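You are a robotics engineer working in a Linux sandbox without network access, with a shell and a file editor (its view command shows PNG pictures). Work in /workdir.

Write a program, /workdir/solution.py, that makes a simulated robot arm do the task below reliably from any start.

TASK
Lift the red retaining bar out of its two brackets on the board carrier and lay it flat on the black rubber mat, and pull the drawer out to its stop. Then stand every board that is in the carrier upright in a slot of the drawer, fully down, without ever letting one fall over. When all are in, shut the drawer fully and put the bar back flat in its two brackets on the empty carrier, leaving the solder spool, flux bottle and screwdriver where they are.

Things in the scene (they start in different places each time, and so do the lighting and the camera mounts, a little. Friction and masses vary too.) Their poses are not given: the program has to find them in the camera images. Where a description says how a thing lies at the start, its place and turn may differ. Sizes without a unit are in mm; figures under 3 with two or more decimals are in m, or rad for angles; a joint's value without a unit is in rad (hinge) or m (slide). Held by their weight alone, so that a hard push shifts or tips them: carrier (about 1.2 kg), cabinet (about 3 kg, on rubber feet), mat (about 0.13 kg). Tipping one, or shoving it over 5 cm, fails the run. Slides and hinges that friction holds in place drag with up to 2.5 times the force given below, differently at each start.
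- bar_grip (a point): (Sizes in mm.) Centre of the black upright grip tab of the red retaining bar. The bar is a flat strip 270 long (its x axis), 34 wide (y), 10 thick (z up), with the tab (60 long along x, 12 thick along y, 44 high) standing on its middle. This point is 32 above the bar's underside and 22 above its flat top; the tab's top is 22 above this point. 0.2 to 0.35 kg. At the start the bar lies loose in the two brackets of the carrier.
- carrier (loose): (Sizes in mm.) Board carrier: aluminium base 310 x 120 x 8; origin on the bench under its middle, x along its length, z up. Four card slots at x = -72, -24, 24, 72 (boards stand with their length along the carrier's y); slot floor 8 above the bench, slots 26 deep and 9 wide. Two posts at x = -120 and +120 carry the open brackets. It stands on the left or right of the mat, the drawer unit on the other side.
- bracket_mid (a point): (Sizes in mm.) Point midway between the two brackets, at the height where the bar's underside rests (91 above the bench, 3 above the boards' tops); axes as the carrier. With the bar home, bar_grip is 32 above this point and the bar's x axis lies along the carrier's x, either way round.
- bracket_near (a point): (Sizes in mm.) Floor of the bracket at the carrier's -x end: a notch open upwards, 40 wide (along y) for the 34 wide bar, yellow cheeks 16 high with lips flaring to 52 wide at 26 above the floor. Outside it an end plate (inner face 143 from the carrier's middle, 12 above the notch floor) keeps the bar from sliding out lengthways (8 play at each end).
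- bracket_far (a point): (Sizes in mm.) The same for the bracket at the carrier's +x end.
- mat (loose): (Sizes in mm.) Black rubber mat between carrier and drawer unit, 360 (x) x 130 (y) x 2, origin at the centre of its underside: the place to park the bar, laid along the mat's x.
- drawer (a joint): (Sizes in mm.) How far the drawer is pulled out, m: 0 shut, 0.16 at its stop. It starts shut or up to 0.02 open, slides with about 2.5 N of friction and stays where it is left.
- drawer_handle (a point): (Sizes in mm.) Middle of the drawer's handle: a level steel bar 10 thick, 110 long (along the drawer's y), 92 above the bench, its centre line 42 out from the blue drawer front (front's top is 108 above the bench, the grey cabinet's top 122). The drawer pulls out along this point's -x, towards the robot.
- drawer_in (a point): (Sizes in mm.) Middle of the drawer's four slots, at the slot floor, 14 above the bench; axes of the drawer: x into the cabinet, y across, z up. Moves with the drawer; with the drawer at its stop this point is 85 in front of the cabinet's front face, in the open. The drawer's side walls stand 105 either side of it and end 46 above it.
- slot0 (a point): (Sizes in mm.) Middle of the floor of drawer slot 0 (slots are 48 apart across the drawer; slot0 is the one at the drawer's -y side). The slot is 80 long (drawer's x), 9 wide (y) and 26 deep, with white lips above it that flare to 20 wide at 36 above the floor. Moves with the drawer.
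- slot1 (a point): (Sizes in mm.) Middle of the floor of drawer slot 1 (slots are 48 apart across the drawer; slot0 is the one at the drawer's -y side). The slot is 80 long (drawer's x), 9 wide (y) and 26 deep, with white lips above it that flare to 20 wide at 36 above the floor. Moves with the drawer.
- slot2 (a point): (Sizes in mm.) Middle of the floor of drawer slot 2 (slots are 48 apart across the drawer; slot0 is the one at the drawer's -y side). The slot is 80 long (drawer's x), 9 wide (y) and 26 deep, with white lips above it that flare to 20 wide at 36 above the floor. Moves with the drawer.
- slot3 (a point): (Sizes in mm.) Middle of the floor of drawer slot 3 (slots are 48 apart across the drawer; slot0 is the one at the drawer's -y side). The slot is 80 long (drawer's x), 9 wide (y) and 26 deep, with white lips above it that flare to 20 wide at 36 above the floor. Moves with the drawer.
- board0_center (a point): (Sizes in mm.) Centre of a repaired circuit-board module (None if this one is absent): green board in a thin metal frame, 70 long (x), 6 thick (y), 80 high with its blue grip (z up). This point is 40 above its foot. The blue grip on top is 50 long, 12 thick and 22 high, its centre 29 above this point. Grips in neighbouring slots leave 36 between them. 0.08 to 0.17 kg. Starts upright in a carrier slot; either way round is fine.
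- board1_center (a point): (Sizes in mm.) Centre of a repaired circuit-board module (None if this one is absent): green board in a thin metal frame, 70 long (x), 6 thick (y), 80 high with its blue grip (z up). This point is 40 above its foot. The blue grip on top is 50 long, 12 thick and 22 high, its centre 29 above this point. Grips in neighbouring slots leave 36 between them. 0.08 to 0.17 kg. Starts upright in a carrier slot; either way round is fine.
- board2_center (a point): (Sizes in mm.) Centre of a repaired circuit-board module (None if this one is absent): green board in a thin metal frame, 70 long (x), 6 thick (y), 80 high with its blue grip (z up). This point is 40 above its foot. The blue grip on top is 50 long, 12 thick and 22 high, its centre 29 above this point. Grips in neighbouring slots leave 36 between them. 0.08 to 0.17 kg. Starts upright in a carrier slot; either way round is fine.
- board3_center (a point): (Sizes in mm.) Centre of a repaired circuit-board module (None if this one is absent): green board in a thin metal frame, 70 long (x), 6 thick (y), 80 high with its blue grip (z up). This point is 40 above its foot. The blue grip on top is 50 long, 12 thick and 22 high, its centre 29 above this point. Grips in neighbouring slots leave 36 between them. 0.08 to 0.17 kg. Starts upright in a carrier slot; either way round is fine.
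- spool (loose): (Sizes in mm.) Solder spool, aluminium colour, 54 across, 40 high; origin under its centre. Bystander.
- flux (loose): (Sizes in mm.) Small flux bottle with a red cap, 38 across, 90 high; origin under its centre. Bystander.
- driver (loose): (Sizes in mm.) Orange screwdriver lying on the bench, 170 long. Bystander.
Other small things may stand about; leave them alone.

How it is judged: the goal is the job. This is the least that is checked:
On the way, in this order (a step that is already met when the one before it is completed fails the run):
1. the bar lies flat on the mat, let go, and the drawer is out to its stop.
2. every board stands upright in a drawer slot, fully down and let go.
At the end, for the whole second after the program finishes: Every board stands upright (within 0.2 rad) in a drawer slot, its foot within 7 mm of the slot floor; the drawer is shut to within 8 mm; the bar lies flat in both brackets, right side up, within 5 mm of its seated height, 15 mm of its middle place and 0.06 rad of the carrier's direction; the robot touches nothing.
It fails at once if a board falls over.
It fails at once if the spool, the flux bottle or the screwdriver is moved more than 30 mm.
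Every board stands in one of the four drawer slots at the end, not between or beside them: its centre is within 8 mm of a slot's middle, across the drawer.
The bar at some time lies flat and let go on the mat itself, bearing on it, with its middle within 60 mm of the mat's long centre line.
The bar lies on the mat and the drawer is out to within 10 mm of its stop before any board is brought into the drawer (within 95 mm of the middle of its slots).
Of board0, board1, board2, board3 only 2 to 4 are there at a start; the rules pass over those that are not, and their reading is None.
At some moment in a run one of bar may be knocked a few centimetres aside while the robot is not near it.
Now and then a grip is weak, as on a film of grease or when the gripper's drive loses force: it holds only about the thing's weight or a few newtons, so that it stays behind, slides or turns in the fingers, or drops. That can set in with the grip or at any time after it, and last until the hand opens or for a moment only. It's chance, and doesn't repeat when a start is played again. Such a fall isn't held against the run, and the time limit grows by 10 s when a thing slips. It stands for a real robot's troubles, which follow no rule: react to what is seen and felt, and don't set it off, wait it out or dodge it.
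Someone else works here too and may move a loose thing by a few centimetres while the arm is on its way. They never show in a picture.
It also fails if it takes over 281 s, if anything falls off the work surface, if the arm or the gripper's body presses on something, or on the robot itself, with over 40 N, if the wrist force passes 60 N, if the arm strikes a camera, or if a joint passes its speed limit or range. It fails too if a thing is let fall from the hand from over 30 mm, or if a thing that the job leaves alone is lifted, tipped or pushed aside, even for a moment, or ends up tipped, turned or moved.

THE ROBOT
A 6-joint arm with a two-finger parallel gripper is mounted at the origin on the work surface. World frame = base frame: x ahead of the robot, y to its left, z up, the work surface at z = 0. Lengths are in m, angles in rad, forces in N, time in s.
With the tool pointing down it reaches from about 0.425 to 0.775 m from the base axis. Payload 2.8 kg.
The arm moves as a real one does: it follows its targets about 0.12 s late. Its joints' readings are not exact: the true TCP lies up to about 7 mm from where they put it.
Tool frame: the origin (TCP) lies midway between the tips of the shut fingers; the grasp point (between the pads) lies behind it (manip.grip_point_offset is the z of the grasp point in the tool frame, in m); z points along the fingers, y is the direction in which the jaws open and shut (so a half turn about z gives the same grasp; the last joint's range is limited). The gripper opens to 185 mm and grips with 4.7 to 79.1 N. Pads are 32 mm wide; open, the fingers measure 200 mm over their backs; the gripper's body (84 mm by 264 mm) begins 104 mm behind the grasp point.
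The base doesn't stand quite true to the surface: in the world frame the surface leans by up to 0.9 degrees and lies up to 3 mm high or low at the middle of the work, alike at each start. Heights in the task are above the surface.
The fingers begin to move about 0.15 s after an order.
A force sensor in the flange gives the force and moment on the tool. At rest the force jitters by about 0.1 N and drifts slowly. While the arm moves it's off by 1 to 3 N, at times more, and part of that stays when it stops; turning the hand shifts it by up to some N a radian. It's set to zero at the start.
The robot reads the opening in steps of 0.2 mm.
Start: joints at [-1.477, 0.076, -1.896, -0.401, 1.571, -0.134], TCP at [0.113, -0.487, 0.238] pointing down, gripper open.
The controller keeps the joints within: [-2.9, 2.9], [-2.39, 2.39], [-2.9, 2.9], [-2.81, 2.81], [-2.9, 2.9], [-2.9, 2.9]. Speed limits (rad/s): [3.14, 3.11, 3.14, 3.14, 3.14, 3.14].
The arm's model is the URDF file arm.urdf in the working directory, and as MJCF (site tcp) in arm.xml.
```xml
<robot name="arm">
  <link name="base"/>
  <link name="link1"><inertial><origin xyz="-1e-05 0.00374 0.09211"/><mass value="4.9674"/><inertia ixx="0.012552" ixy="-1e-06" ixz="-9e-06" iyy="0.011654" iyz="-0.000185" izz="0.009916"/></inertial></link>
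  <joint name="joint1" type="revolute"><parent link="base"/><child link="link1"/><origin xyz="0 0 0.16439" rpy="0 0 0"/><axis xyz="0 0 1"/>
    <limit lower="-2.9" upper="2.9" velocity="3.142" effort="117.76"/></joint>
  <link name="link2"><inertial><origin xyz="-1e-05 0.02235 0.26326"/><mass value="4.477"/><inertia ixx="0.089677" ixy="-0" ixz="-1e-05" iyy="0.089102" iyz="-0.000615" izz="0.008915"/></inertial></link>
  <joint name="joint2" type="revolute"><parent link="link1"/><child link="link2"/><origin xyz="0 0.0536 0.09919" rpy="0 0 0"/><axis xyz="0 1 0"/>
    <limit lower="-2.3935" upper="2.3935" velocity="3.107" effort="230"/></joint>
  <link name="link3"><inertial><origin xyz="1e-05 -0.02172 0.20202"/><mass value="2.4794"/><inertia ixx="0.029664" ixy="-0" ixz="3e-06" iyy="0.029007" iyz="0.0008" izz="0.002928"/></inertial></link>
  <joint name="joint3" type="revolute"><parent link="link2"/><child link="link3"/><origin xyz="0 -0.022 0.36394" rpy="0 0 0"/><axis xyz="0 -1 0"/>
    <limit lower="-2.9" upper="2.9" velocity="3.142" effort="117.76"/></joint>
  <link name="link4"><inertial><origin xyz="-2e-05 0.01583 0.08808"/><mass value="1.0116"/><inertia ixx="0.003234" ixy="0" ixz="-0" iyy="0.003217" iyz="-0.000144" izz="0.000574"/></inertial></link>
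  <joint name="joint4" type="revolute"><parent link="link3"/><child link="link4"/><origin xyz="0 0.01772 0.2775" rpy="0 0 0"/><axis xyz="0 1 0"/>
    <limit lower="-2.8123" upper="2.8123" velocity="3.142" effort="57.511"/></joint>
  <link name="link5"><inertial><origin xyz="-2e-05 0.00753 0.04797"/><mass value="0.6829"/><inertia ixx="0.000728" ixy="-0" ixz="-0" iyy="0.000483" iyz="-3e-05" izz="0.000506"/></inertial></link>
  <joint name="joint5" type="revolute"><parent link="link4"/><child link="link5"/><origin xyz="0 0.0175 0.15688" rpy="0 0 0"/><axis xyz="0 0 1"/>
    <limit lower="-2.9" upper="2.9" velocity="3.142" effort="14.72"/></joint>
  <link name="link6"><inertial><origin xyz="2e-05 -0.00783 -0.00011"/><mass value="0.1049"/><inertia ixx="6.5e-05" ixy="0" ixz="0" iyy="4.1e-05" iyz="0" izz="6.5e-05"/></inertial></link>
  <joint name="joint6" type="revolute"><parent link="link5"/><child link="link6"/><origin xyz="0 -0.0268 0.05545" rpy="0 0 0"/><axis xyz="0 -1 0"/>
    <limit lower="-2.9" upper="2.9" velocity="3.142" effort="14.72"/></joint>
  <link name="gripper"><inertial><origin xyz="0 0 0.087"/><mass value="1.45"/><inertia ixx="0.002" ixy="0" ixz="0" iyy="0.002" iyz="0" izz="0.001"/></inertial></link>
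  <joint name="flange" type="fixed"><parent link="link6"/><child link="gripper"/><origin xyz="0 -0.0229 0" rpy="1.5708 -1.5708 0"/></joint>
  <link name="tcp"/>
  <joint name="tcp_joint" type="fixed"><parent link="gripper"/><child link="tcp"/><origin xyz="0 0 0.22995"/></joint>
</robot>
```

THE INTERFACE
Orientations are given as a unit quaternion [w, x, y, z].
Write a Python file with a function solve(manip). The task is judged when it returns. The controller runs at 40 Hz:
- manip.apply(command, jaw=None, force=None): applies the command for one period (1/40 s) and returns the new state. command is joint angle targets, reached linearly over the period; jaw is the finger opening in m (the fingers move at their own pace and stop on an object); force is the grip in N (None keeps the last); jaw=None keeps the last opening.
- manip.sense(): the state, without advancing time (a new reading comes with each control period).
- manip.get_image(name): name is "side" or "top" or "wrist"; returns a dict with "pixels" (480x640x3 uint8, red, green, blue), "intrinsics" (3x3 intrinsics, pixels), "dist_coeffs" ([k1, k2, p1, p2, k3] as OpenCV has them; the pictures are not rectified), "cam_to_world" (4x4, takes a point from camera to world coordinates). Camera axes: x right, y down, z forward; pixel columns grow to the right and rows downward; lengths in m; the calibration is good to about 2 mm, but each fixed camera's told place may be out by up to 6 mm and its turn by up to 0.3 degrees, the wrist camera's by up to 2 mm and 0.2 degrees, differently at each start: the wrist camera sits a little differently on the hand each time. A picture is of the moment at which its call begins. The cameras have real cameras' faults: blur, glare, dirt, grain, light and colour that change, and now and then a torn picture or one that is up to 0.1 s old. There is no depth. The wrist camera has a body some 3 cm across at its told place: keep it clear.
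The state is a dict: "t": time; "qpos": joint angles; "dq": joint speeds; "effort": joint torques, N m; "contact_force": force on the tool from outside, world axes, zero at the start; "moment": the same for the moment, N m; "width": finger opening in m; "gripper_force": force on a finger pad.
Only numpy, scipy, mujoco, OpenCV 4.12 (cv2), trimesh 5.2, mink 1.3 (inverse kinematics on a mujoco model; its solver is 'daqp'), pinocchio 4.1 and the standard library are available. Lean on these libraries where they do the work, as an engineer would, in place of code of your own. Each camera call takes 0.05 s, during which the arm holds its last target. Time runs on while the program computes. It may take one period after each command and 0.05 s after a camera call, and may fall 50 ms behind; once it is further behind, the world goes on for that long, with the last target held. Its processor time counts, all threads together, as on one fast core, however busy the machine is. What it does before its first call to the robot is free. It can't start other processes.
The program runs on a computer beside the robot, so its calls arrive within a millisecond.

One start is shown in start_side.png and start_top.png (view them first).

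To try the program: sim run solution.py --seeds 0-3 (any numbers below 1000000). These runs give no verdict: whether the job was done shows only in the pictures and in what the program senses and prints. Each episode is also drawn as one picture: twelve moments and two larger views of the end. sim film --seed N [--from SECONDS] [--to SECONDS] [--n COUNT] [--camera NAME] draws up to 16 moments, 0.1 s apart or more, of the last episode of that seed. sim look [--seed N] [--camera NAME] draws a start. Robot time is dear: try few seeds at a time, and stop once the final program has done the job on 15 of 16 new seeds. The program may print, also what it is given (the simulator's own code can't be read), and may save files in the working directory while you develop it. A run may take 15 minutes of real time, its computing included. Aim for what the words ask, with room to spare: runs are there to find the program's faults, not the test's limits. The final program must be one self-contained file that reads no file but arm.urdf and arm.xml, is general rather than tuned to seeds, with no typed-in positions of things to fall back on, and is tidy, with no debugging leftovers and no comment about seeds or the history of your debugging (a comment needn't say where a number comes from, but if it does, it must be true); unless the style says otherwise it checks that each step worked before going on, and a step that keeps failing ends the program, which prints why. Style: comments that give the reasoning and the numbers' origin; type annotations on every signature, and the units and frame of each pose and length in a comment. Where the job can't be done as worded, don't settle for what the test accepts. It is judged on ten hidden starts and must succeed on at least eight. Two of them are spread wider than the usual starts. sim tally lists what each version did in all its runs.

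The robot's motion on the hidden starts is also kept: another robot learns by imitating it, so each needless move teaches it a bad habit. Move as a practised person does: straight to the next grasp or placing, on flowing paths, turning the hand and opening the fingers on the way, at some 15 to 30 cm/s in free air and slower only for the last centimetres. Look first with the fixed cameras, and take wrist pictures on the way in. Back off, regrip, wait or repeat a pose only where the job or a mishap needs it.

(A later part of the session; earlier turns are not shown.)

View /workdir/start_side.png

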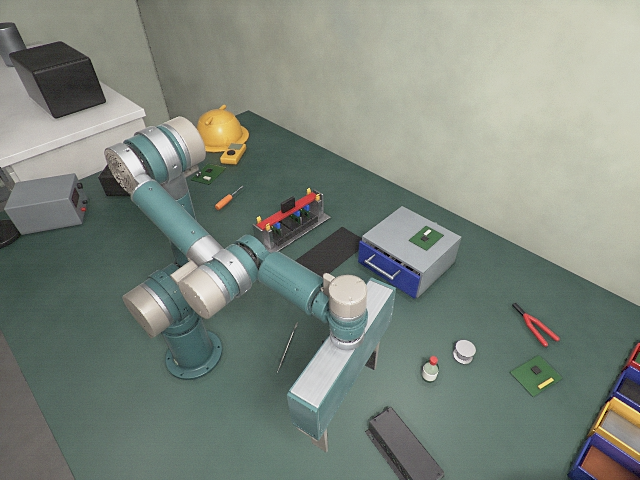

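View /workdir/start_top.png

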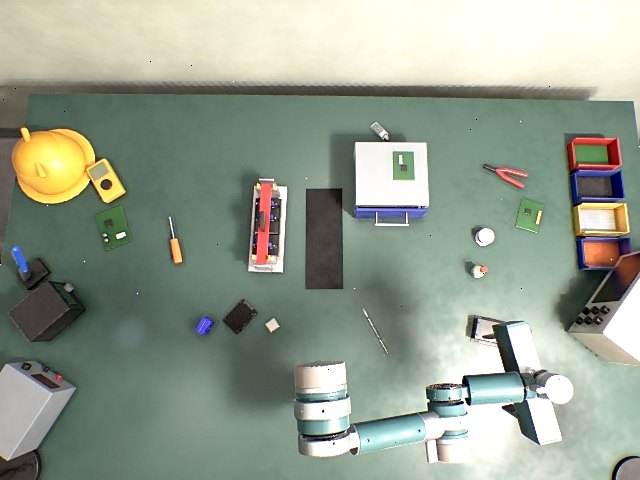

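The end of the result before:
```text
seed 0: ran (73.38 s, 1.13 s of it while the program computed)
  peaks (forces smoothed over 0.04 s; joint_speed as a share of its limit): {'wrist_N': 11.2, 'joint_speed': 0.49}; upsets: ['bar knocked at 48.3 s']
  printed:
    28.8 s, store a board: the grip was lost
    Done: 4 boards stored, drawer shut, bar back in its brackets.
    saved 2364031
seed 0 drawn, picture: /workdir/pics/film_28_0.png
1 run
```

```bash
cd /workdir; python dev/an.py 2364031; python dev/an.py 2364031 t 25 29.2 3
```

View /workdir/pics/film_28_0.png

```text
  0.03 #0 z238 attempt BAR  540.5 -174.0   90.7 -0.1405 s1.00 | MAT  690.3    3.9    0.2  0.2211 s1.00 | DRAW  639.6  420.1   -1.2  0.0622 s0.99 sl-3.0 | CARR  545.8 -174.0   -1.0 -0.1509 s0.97
  2.55 #1 z233 home_in CARR  539.9 -170.9   -2.7 -0.1434 s0.89 | BAR  535.5 -171.6   87.4 -0.1337 s0.89 [53, 60, 65, 67]
  2.73 #2 z213 home_in CARR  539.6 -170.9   -5.2 -0.1471 s0.86 | BAR  535.6 -171.5   84.9 -0.1363 s0.92 [56, 59, 63, 67]
  4.28 #3 z111 see_in_h BAR  535.9 -171.8   83.3 -0.1316 s0.78
  4.28    INHAND    0.0   -0.2  -27.7  0.0045 s0.78
  4.83 #4 z125 see_in_h BAR  534.1 -171.1   99.3 -0.1325 s0.83
  4.83    INHAND    0.1   -0.4  -26.0  0.0035 s0.83
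  6.10 #5 z168 home_in MAT  689.1    9.3   -1.4  0.2292 s1.00
  6.28 #6 z147 home_in MAT  689.1    9.2   -1.3  0.2254 s1.00
  7.88    LOWER left -3.7
  8.70 #7 z 67 check BAR  691.7    9.2    1.3  0.2257 s0.76
 10.65 #8 z188 home_in DRAW  629.7  420.6   -2.8  0.0652 s0.95 sl-0.3
 10.82 #9 z174 home_in DRAW  629.5  420.6   -1.0  0.0700 s0.95 sl-0.2
 14.20    SLIDE opening 160.0
 16.62 #10 z179 attempt DRAW  484.9  410.8   -1.3  0.0624 s0.97 sl1.3
 16.95 #11 z162 home_in CARR  539.9 -171.2   -6.9 -0.1452 s0.80 | BOAR  470.0 -162.4    1.2 -1.7109 s1.00 [77, 79, 84, 90]
 17.12 #12 z146 home_in CARR  539.8 -170.3  -11.6 -0.1440 s0.77 | BOAR  470.5 -161.1   -3.5 -1.7106 s1.00 [77, 82, 82, 90]
 17.30 #13 z125 home_in CARR  540.9 -170.5   -9.6 -0.1456 s0.89 | BOAR  470.2 -161.6   -1.6 -1.7174 s1.00 [79, 84, 87, 91]
 18.60 #14 z 60 see_in_h BOAR  469.7 -161.5    0.3 -1.7164 s1.00
 18.60    INHAND    0.0    0.1  -60.1  0.0000 s1.00
 19.12 #15 z 73 see_in_h BOAR  467.5 -160.2   12.6 -1.7164 s1.00
 19.13    INHAND    0.0    0.2  -60.9  0.0000 s1.00
 21.75 #16 z202 home_in DRAW  474.4  409.0    1.4  0.0728 s0.91 sl1.2
 21.93 #17 z183 home_in DRAW  474.7  408.8    2.1  0.0711 s0.91 sl0.9
 23.90    LOWER left -5.0
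 24.23 #18 z 73 check BOAR  481.1  336.6   16.2  0.0640 s0.90
 26.65 #19 z161 home_in CARR  539.6 -171.4   -5.1 -0.1491 s0.81 | BOAR  515.4 -168.1    2.8 -1.7136 s1.00 [-6, 81, 75, 77]
 26.82 #20 z143 home_in CARR  539.3 -171.1   -4.9 -0.1468 s0.87 | BOAR  514.7 -168.2    3.1 -1.7124 s1.00 [0, 71, 72, 78]
 28.15 #21 z 65 see_in_h BOAR  515.4 -168.3    2.9 -1.7175 s1.00
 28.15    INHAND   -0.3   -0.2  -62.4  0.0000 s1.00
 28.68 #22 z 78 see_in_h BOAR  513.2 -167.2    2.2 -1.7175 s1.00
 28.68    INHAND   -0.2   -0.0  -75.7  0.0001 s1.00
 29.75 #23 z151 home_in CARR  539.3 -170.8   -6.3 -0.1470 s0.82 | BOAR  515.5 -167.3    1.7 -1.7155 s1.00 [1, 80, 83, 85]
 29.93 #24 z148 home_in CARR  539.2 -170.7   -6.0 -0.1467 s0.82 | BOAR  514.8 -167.3    2.0 -1.7116 s1.00 [-6, 84, 80, 80]
 31.30 #25 z 64 see_in_h BOAR  515.4 -167.4    2.7 -1.7177 s1.00
 31.30    INHAND   -0.0   -0.2  -61.4  0.0000 s1.00
 31.82 #26 z 77 see_in_h BOAR  513.1 -166.1   15.5 -1.7177 s1.00
 31.83    INHAND   -0.0   -0.2  -61.1  0.0000 s1.00
 34.60 #27 z204 home_in DRAW  474.0  409.4   -0.1  0.0724 s0.93 sl1.4
 34.77 #28 z184 home_in DRAW  474.3  409.3   -0.2  0.0691 s0.86 sl1.3
 36.38    LOWER left 0.4
 36.70 #29 z 75 check BOAR  476.1  385.6   13.7  0.0590 s1.00
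 39.33 #30 z166 home_in CARR  537.0 -170.2   -8.4 -0.1498 s0.79 | BOAR  562.7 -172.3   -0.3 -1.7115 s1.00 [-5, -6, 81, 78]
 39.50 #31 z148 home_in CARR  537.1 -170.2   -6.5 -0.1501 s0.82 | BOAR  562.4 -173.2    1.6 -1.7147 s1.00 [-5, -5, 82, 76]
 40.88 #32 z 64 see_in_h BOAR  561.1 -173.0    1.8 -1.7208 s1.00
 40.88    INHAND   -0.2   -0.0  -61.9  0.0001 s1.00
 41.42 #33 z 78 see_in_h BOAR  558.6 -172.0   16.1 -1.7209 s1.00
 41.43    INHAND   -0.2   -0.0  -61.8  0.0001 s1.00
 44.40 #34 z202 home_in DRAW  473.9  409.5   -0.7  0.0709 s0.88 sl1.6
 44.58 #35 z184 home_in DRAW  474.2  409.4   -1.1  0.0666 s0.91 sl1.0
 46.05    LOWER left 1.5
 46.38 #36 z 76 check BOAR  471.7  433.1   12.9  0.0632 s1.00
 49.23 #37 z164 home_in CARR  534.4 -169.6   -6.9 -0.1531 s0.86 | BOAR  609.0 -180.9    1.2 -1.7122 s1.00 [-6, -5, -5, 72]
 49.40 #38 z147 home_in CARR  534.7 -169.2   -7.6 -0.1534 s0.95 | BOAR  604.9 -180.6    0.5 -1.7165 s1.00 [-5, 0, -4, 82]
 50.85 #39 z 63 see_in_h BOAR  605.7 -180.8    1.4 -1.7241 s1.00
 50.85    INHAND    0.1   -0.1  -61.2  0.0000 s1.00
 51.40 #40 z 77 see_in_h BOAR  603.6 -179.9   15.2 -1.7241 s1.00
 51.40    INHAND    0.1   -0.0  -61.4  0.0000 s1.00
 54.60 #41 z202 home_in DRAW  473.7  409.3   -1.2  0.0706 s0.91 sl1.3
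 54.77 #42 z183 home_in DRAW  473.7  408.8   -1.1  0.0670 s0.86 sl1.4
 56.35    LOWER left 1.1
 56.67 #43 z 75 check BOAR  468.5  480.6   12.9  0.0630 s1.00
 58.38 #44 z187 home_in DRAW  473.4  408.3    3.5  0.0697 s0.82 sl0.0
 58.55 #45 z174 home_in DRAW  473.6  409.0    2.1  0.0752 s0.80 sl0.0
 62.00    SLIDE opening 0.0
 62.45 #46 z109 check DRAW  635.7  420.9   -1.5  0.0719 s0.92 sl0.4
 64.40 #47 z142 home_in BAR  708.9  -47.6    0.7  0.2219 s0.87
 64.58 #48 z123 home_in BAR  709.0  -48.0   -0.4  0.2273 s0.88
 64.75 #49 z109 home_in BAR  708.8  -48.2   -0.7  0.2222 s0.93
 64.92 #50 z120 home_in BAR  708.8  -47.8   -0.0  0.2093 s0.92
 65.10 #51 z115 home_in BAR  708.7  -47.9   -0.8  0.2166 s0.92
 66.60 #52 z 25 see_in_h BAR  709.1  -48.7    3.8  0.2200 s0.91
 66.60    INHAND    0.4   -0.1  -21.3  0.0041 s0.91
 67.15 #53 z 38 see_in_h BAR  706.4  -47.5   18.5  0.2195 s0.93
 67.15    INHAND    0.4   -0.2  -19.8  0.0024 s0.93
 68.70 #54 z219 home_in CARR  530.8 -169.3   -2.8 -0.1583 s0.98
 68.88 #55 z205 home_in CARR  531.3 -169.2   -4.3 -0.1552 s1.00
 70.17    LOWER left 1.3
 70.97 #56 z152 check BAR  533.6 -169.8   86.7 -0.1478 s0.90
25.000 [484.2 294.3 162.3] [  1.5 -34.9   6.1] [-0.9 -0.2  0.3] w 38.0 f 0.0
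25.075 [485.4 273.8 167.1] [  1.7 -35.1   4.6] [-1.  -0.2 -0.3] w 38.0 f 0.0
25.150 [486.8 252.9 170.4] [  1.9 -34.9   4. ] [-0.9 -0.2  0. ] w 38.0 f 0.0
25.225 [488.4 232.  173.2] [  1.8 -34.8   3.3] [-0.9 -0.3  0.1] w 38.0 f 0.0
25.300 [490.1 211.1 175.7] [  1.7 -34.8   2.7] [-0.9 -0.1  0.3] w 38.0 f 0.0
25.375 [491.7 190.2 177.7] [  1.6 -34.7   2.2] [-0.7 -0.2  0.4] w 38.0 f 0.0
25.450 [493.4 169.2 179.4] [  1.5 -34.7   1.7] [-0.8 -0.1 -0.6] w 38.0 f 0.0
25.525 [495.  148.3 180.7] [  1.3 -34.7   1.3] [-0.7  0.  -1.1] w 38.0 f 0.0
25.600 [496.7 127.3 181.8] [  1.2 -34.6   1. ] [-0.6 -0.  -1. ] w 38.0 f 0.0
25.675 [498.4 106.3 182.7] [  1.1 -34.6   0.6] [-0.6 -0.   0.2] w 38.0 f 0.0
25.750 [500.   85.4 183.3] [  1.  -34.6   0.3] [-0.5  0.   1.8] w 38.0 f 0.0
25.825 [501.7  64.4 183.7] [  0.9 -34.5  -0.1] [-0.5  0.  -0.1] w 38.0 f 0.0
25.900 [503.3  43.4 183.9] [  0.8 -34.5  -0.4] [-0.4  0.  -0.9] w 38.0 f 0.0
25.975 [504.7  22.4 183.9] [  1.  -34.4  -0.8] [-0.3  0.   0.5] w 38.0 f 0.0
26.050 [505.2   1.6 183.7] [  2.  -34.5  -1.3] [-0.2 -0.   0.5] w 38.0 f 0.0
26.125 [505.3 -19.1 182.4] [  3.5 -34.8  -0.9] [-0.3  0.1  0.6] w 38.0 f 0.0
26.200 [506.5 -39.8 181.3] [  3.9 -35.   -1.1] [-0.2  0.  -1.7] w 38.0 f 0.0
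26.275 [507.8 -60.5 180. ] [  4.1 -35.1  -1.5] [-0.   0.1  0.3] w 38.0 f 0.0
26.350 [508.9 -81.2 178. ] [  4.5 -35.3  -2. ] [ 0. -0.  0.] w 38.0 f 0.0
26.425 [ 510.5 -101.8  175.8] [  4.4 -34.8  -3.7] [ 0.1 -0.  -0.1] w 38.0 f 0.0
26.500 [ 512.4 -122.2  172.9] [  3.8 -31.1  -7. ] [ 0.1 -0.1  1. ] w 38.0 f 0.0
26.575 [ 514.1 -140.7  168.3] [  2.7 -22.5 -10.6] [ 0.2 -0.5  0.7] w 38.0 f 0.0
26.650 [ 515.3 -154.3  161.2] [  1.8 -12.7 -15.8] [-0.1 -0.5 -0.4] w 38.0 f 0.0
26.775 [ 518.3 -164.4  148.9] [ -1.2  -2.7 -15.5] [ 0.2 -0.4  0.2] w 38.0 f 0.0
26.900 [ 518.7 -165.1  133.7] [ -1.9  -2.2 -15.3] [ 0.4 -0.2 -0.3] w 38.0 f 0.0
26.975 [ 518.1 -164.9  124.8] [ -1.8  -2.7 -15.4] [ 0.2 -0.1  0.7] w 38.0 f 0.0
27.050 [ 518.2 -165.1  116.2] [ -2.3  -2.8 -15. ] [ 0.3 -0.   0.3] w 38.0 f 0.0
27.125 [ 517.6 -165.3  107.2] [ -2.   -2.9 -13.2] [ 0.2 -0.1 -0.5] w 38.0 f 0.0
27.200 [ 517.  -165.5   99.2] [ -1.5  -2.8 -11. ] [ 0.2 -0.1  0.1] w 38.0 f 0.0
27.275 [ 516.7 -165.6   92.5] [-1.2 -2.7 -9.7] [ 0.3 -0.1 -0.7] w 38.0 f 0.0
27.350 [ 516.7 -166.    87. ] [-1.3 -2.3 -9.3] [ 0.2 -0.1 -0.1] w 38.0 f 0.0
27.425 [ 516.6 -166.6   81.5] [-1.2 -1.7 -9. ] [ 0.3 -0.1  0.5] w 38.0 f 0.0
27.500 [ 516.3 -167.2   75.9] [-0.8 -1.1 -7.6] [ 0.2 -0.1  0.8] w 38.0 f 0.0
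27.575 [ 515.7 -167.5   70.7] [-0.3 -0.8 -4.8] [ 0.2 -0.1  0.1] w 38.0 f 0.0
27.650 [ 515.2 -167.8   66.9] [ 0.2 -0.5 -1.7] [ 0.2 -0.1 -0.3] w 38.0 f 0.0
27.725 [ 515.1 -168.    65.2] [ 0.4 -0.3 -0. ] [ 0.2 -0.1 -0.4] w 38.0 f 0.0
27.800 [ 515.3 -168.3   65.1] [ 0.1 -0.   0. ] [ 0.2 -0.2  0.2] w 38.0 f 0.0
27.875 [ 515.5 -168.5   65.2] [-0.   0.2 -0.1] [ 0.2 -0.1  0.3] w 38.0 f 0.0
27.950 [ 515.5 -168.5   65.3] [-0.1  0.2 -0.1] [ 0.2 -0.2  0.3] w 30.4 f 0.0
28.025 [ 515.5 -168.5   65.3] [-0.1  0.2 -0.1] [ 0.2 -0.1  0. ] w 17.7 f 0.0
28.100 [ 515.5 -168.5   65.3] [-0.1  0.2 -0.2] [ 0.4 -0.1  0.1] w 11.9 f 20.0
28.225 [ 515.5 -168.5   65.3] [-0.1  0.2 -0.1] [ 0.2 -0.2  0.2] w 11.9 f 20.0
28.300 [ 515.5 -168.5   65.3] [-0.1  0.2  0.6] [ 0.4 -0.1  0.1] w 12.1 f 5.7
28.375 [ 515.5 -168.5   65.3] [-0.1  0.2  2.9] [ 0.3 -0.1  0.2] w 12.1 f 4.0
28.450 [ 515.  -168.3   65.3] [ 0.5 -0.1  6.9] [ 0.5 -0.2 -0.9] w 12.1 f 3.9
28.525 [ 513.  -167.4   66.7] [ 2.4 -1.  10.7] [ 1.5 -0.3 -1.4] w 12.3 f 3.9
28.600 [ 512.5 -167.1   71.3] [ 3.  -1.3 11.4] [ 1.  -0.1 -1.9] w 12.3 f 3.9
28.675 [ 513.6 -167.6   77.9] [ 2.  -0.9 12.3] [ 0.3 -0.1 -0.2] w 11.9 f 3.9
28.800 [ 516.  -168.8   88.4] [-1.6  0.8 -3.6] [ 0.3 -0.2  4.3] w 2.2 f 0.0
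28.875 [ 516.2 -169.    88.3] [-1.8  1.  -3.5] [ 0.1  0.  -1. ] w 0.4 f 0.0
28.950 [ 516.3 -169.1   88.2] [-1.9  1.2 -3.4] [ 0.2 -0.1 -0.1] w 4.6 f 0.0
29.025 [ 515.8 -168.9   87.4] [-1.4  0.9 -2.6] [ 0.2 -0.1  0.2] w 16.3 f 0.0
29.100 [ 515.2 -168.6   86.3] [-0.8  0.6 -1.6] [ 0.2 -0.2  0.1] w 29.9 f 0.0
29.175 [ 514.8 -168.3   85.7] [-0.4  0.3 -0.5] [ 0.3 -0.1 -0.1] w 36.4 f 0.0
```

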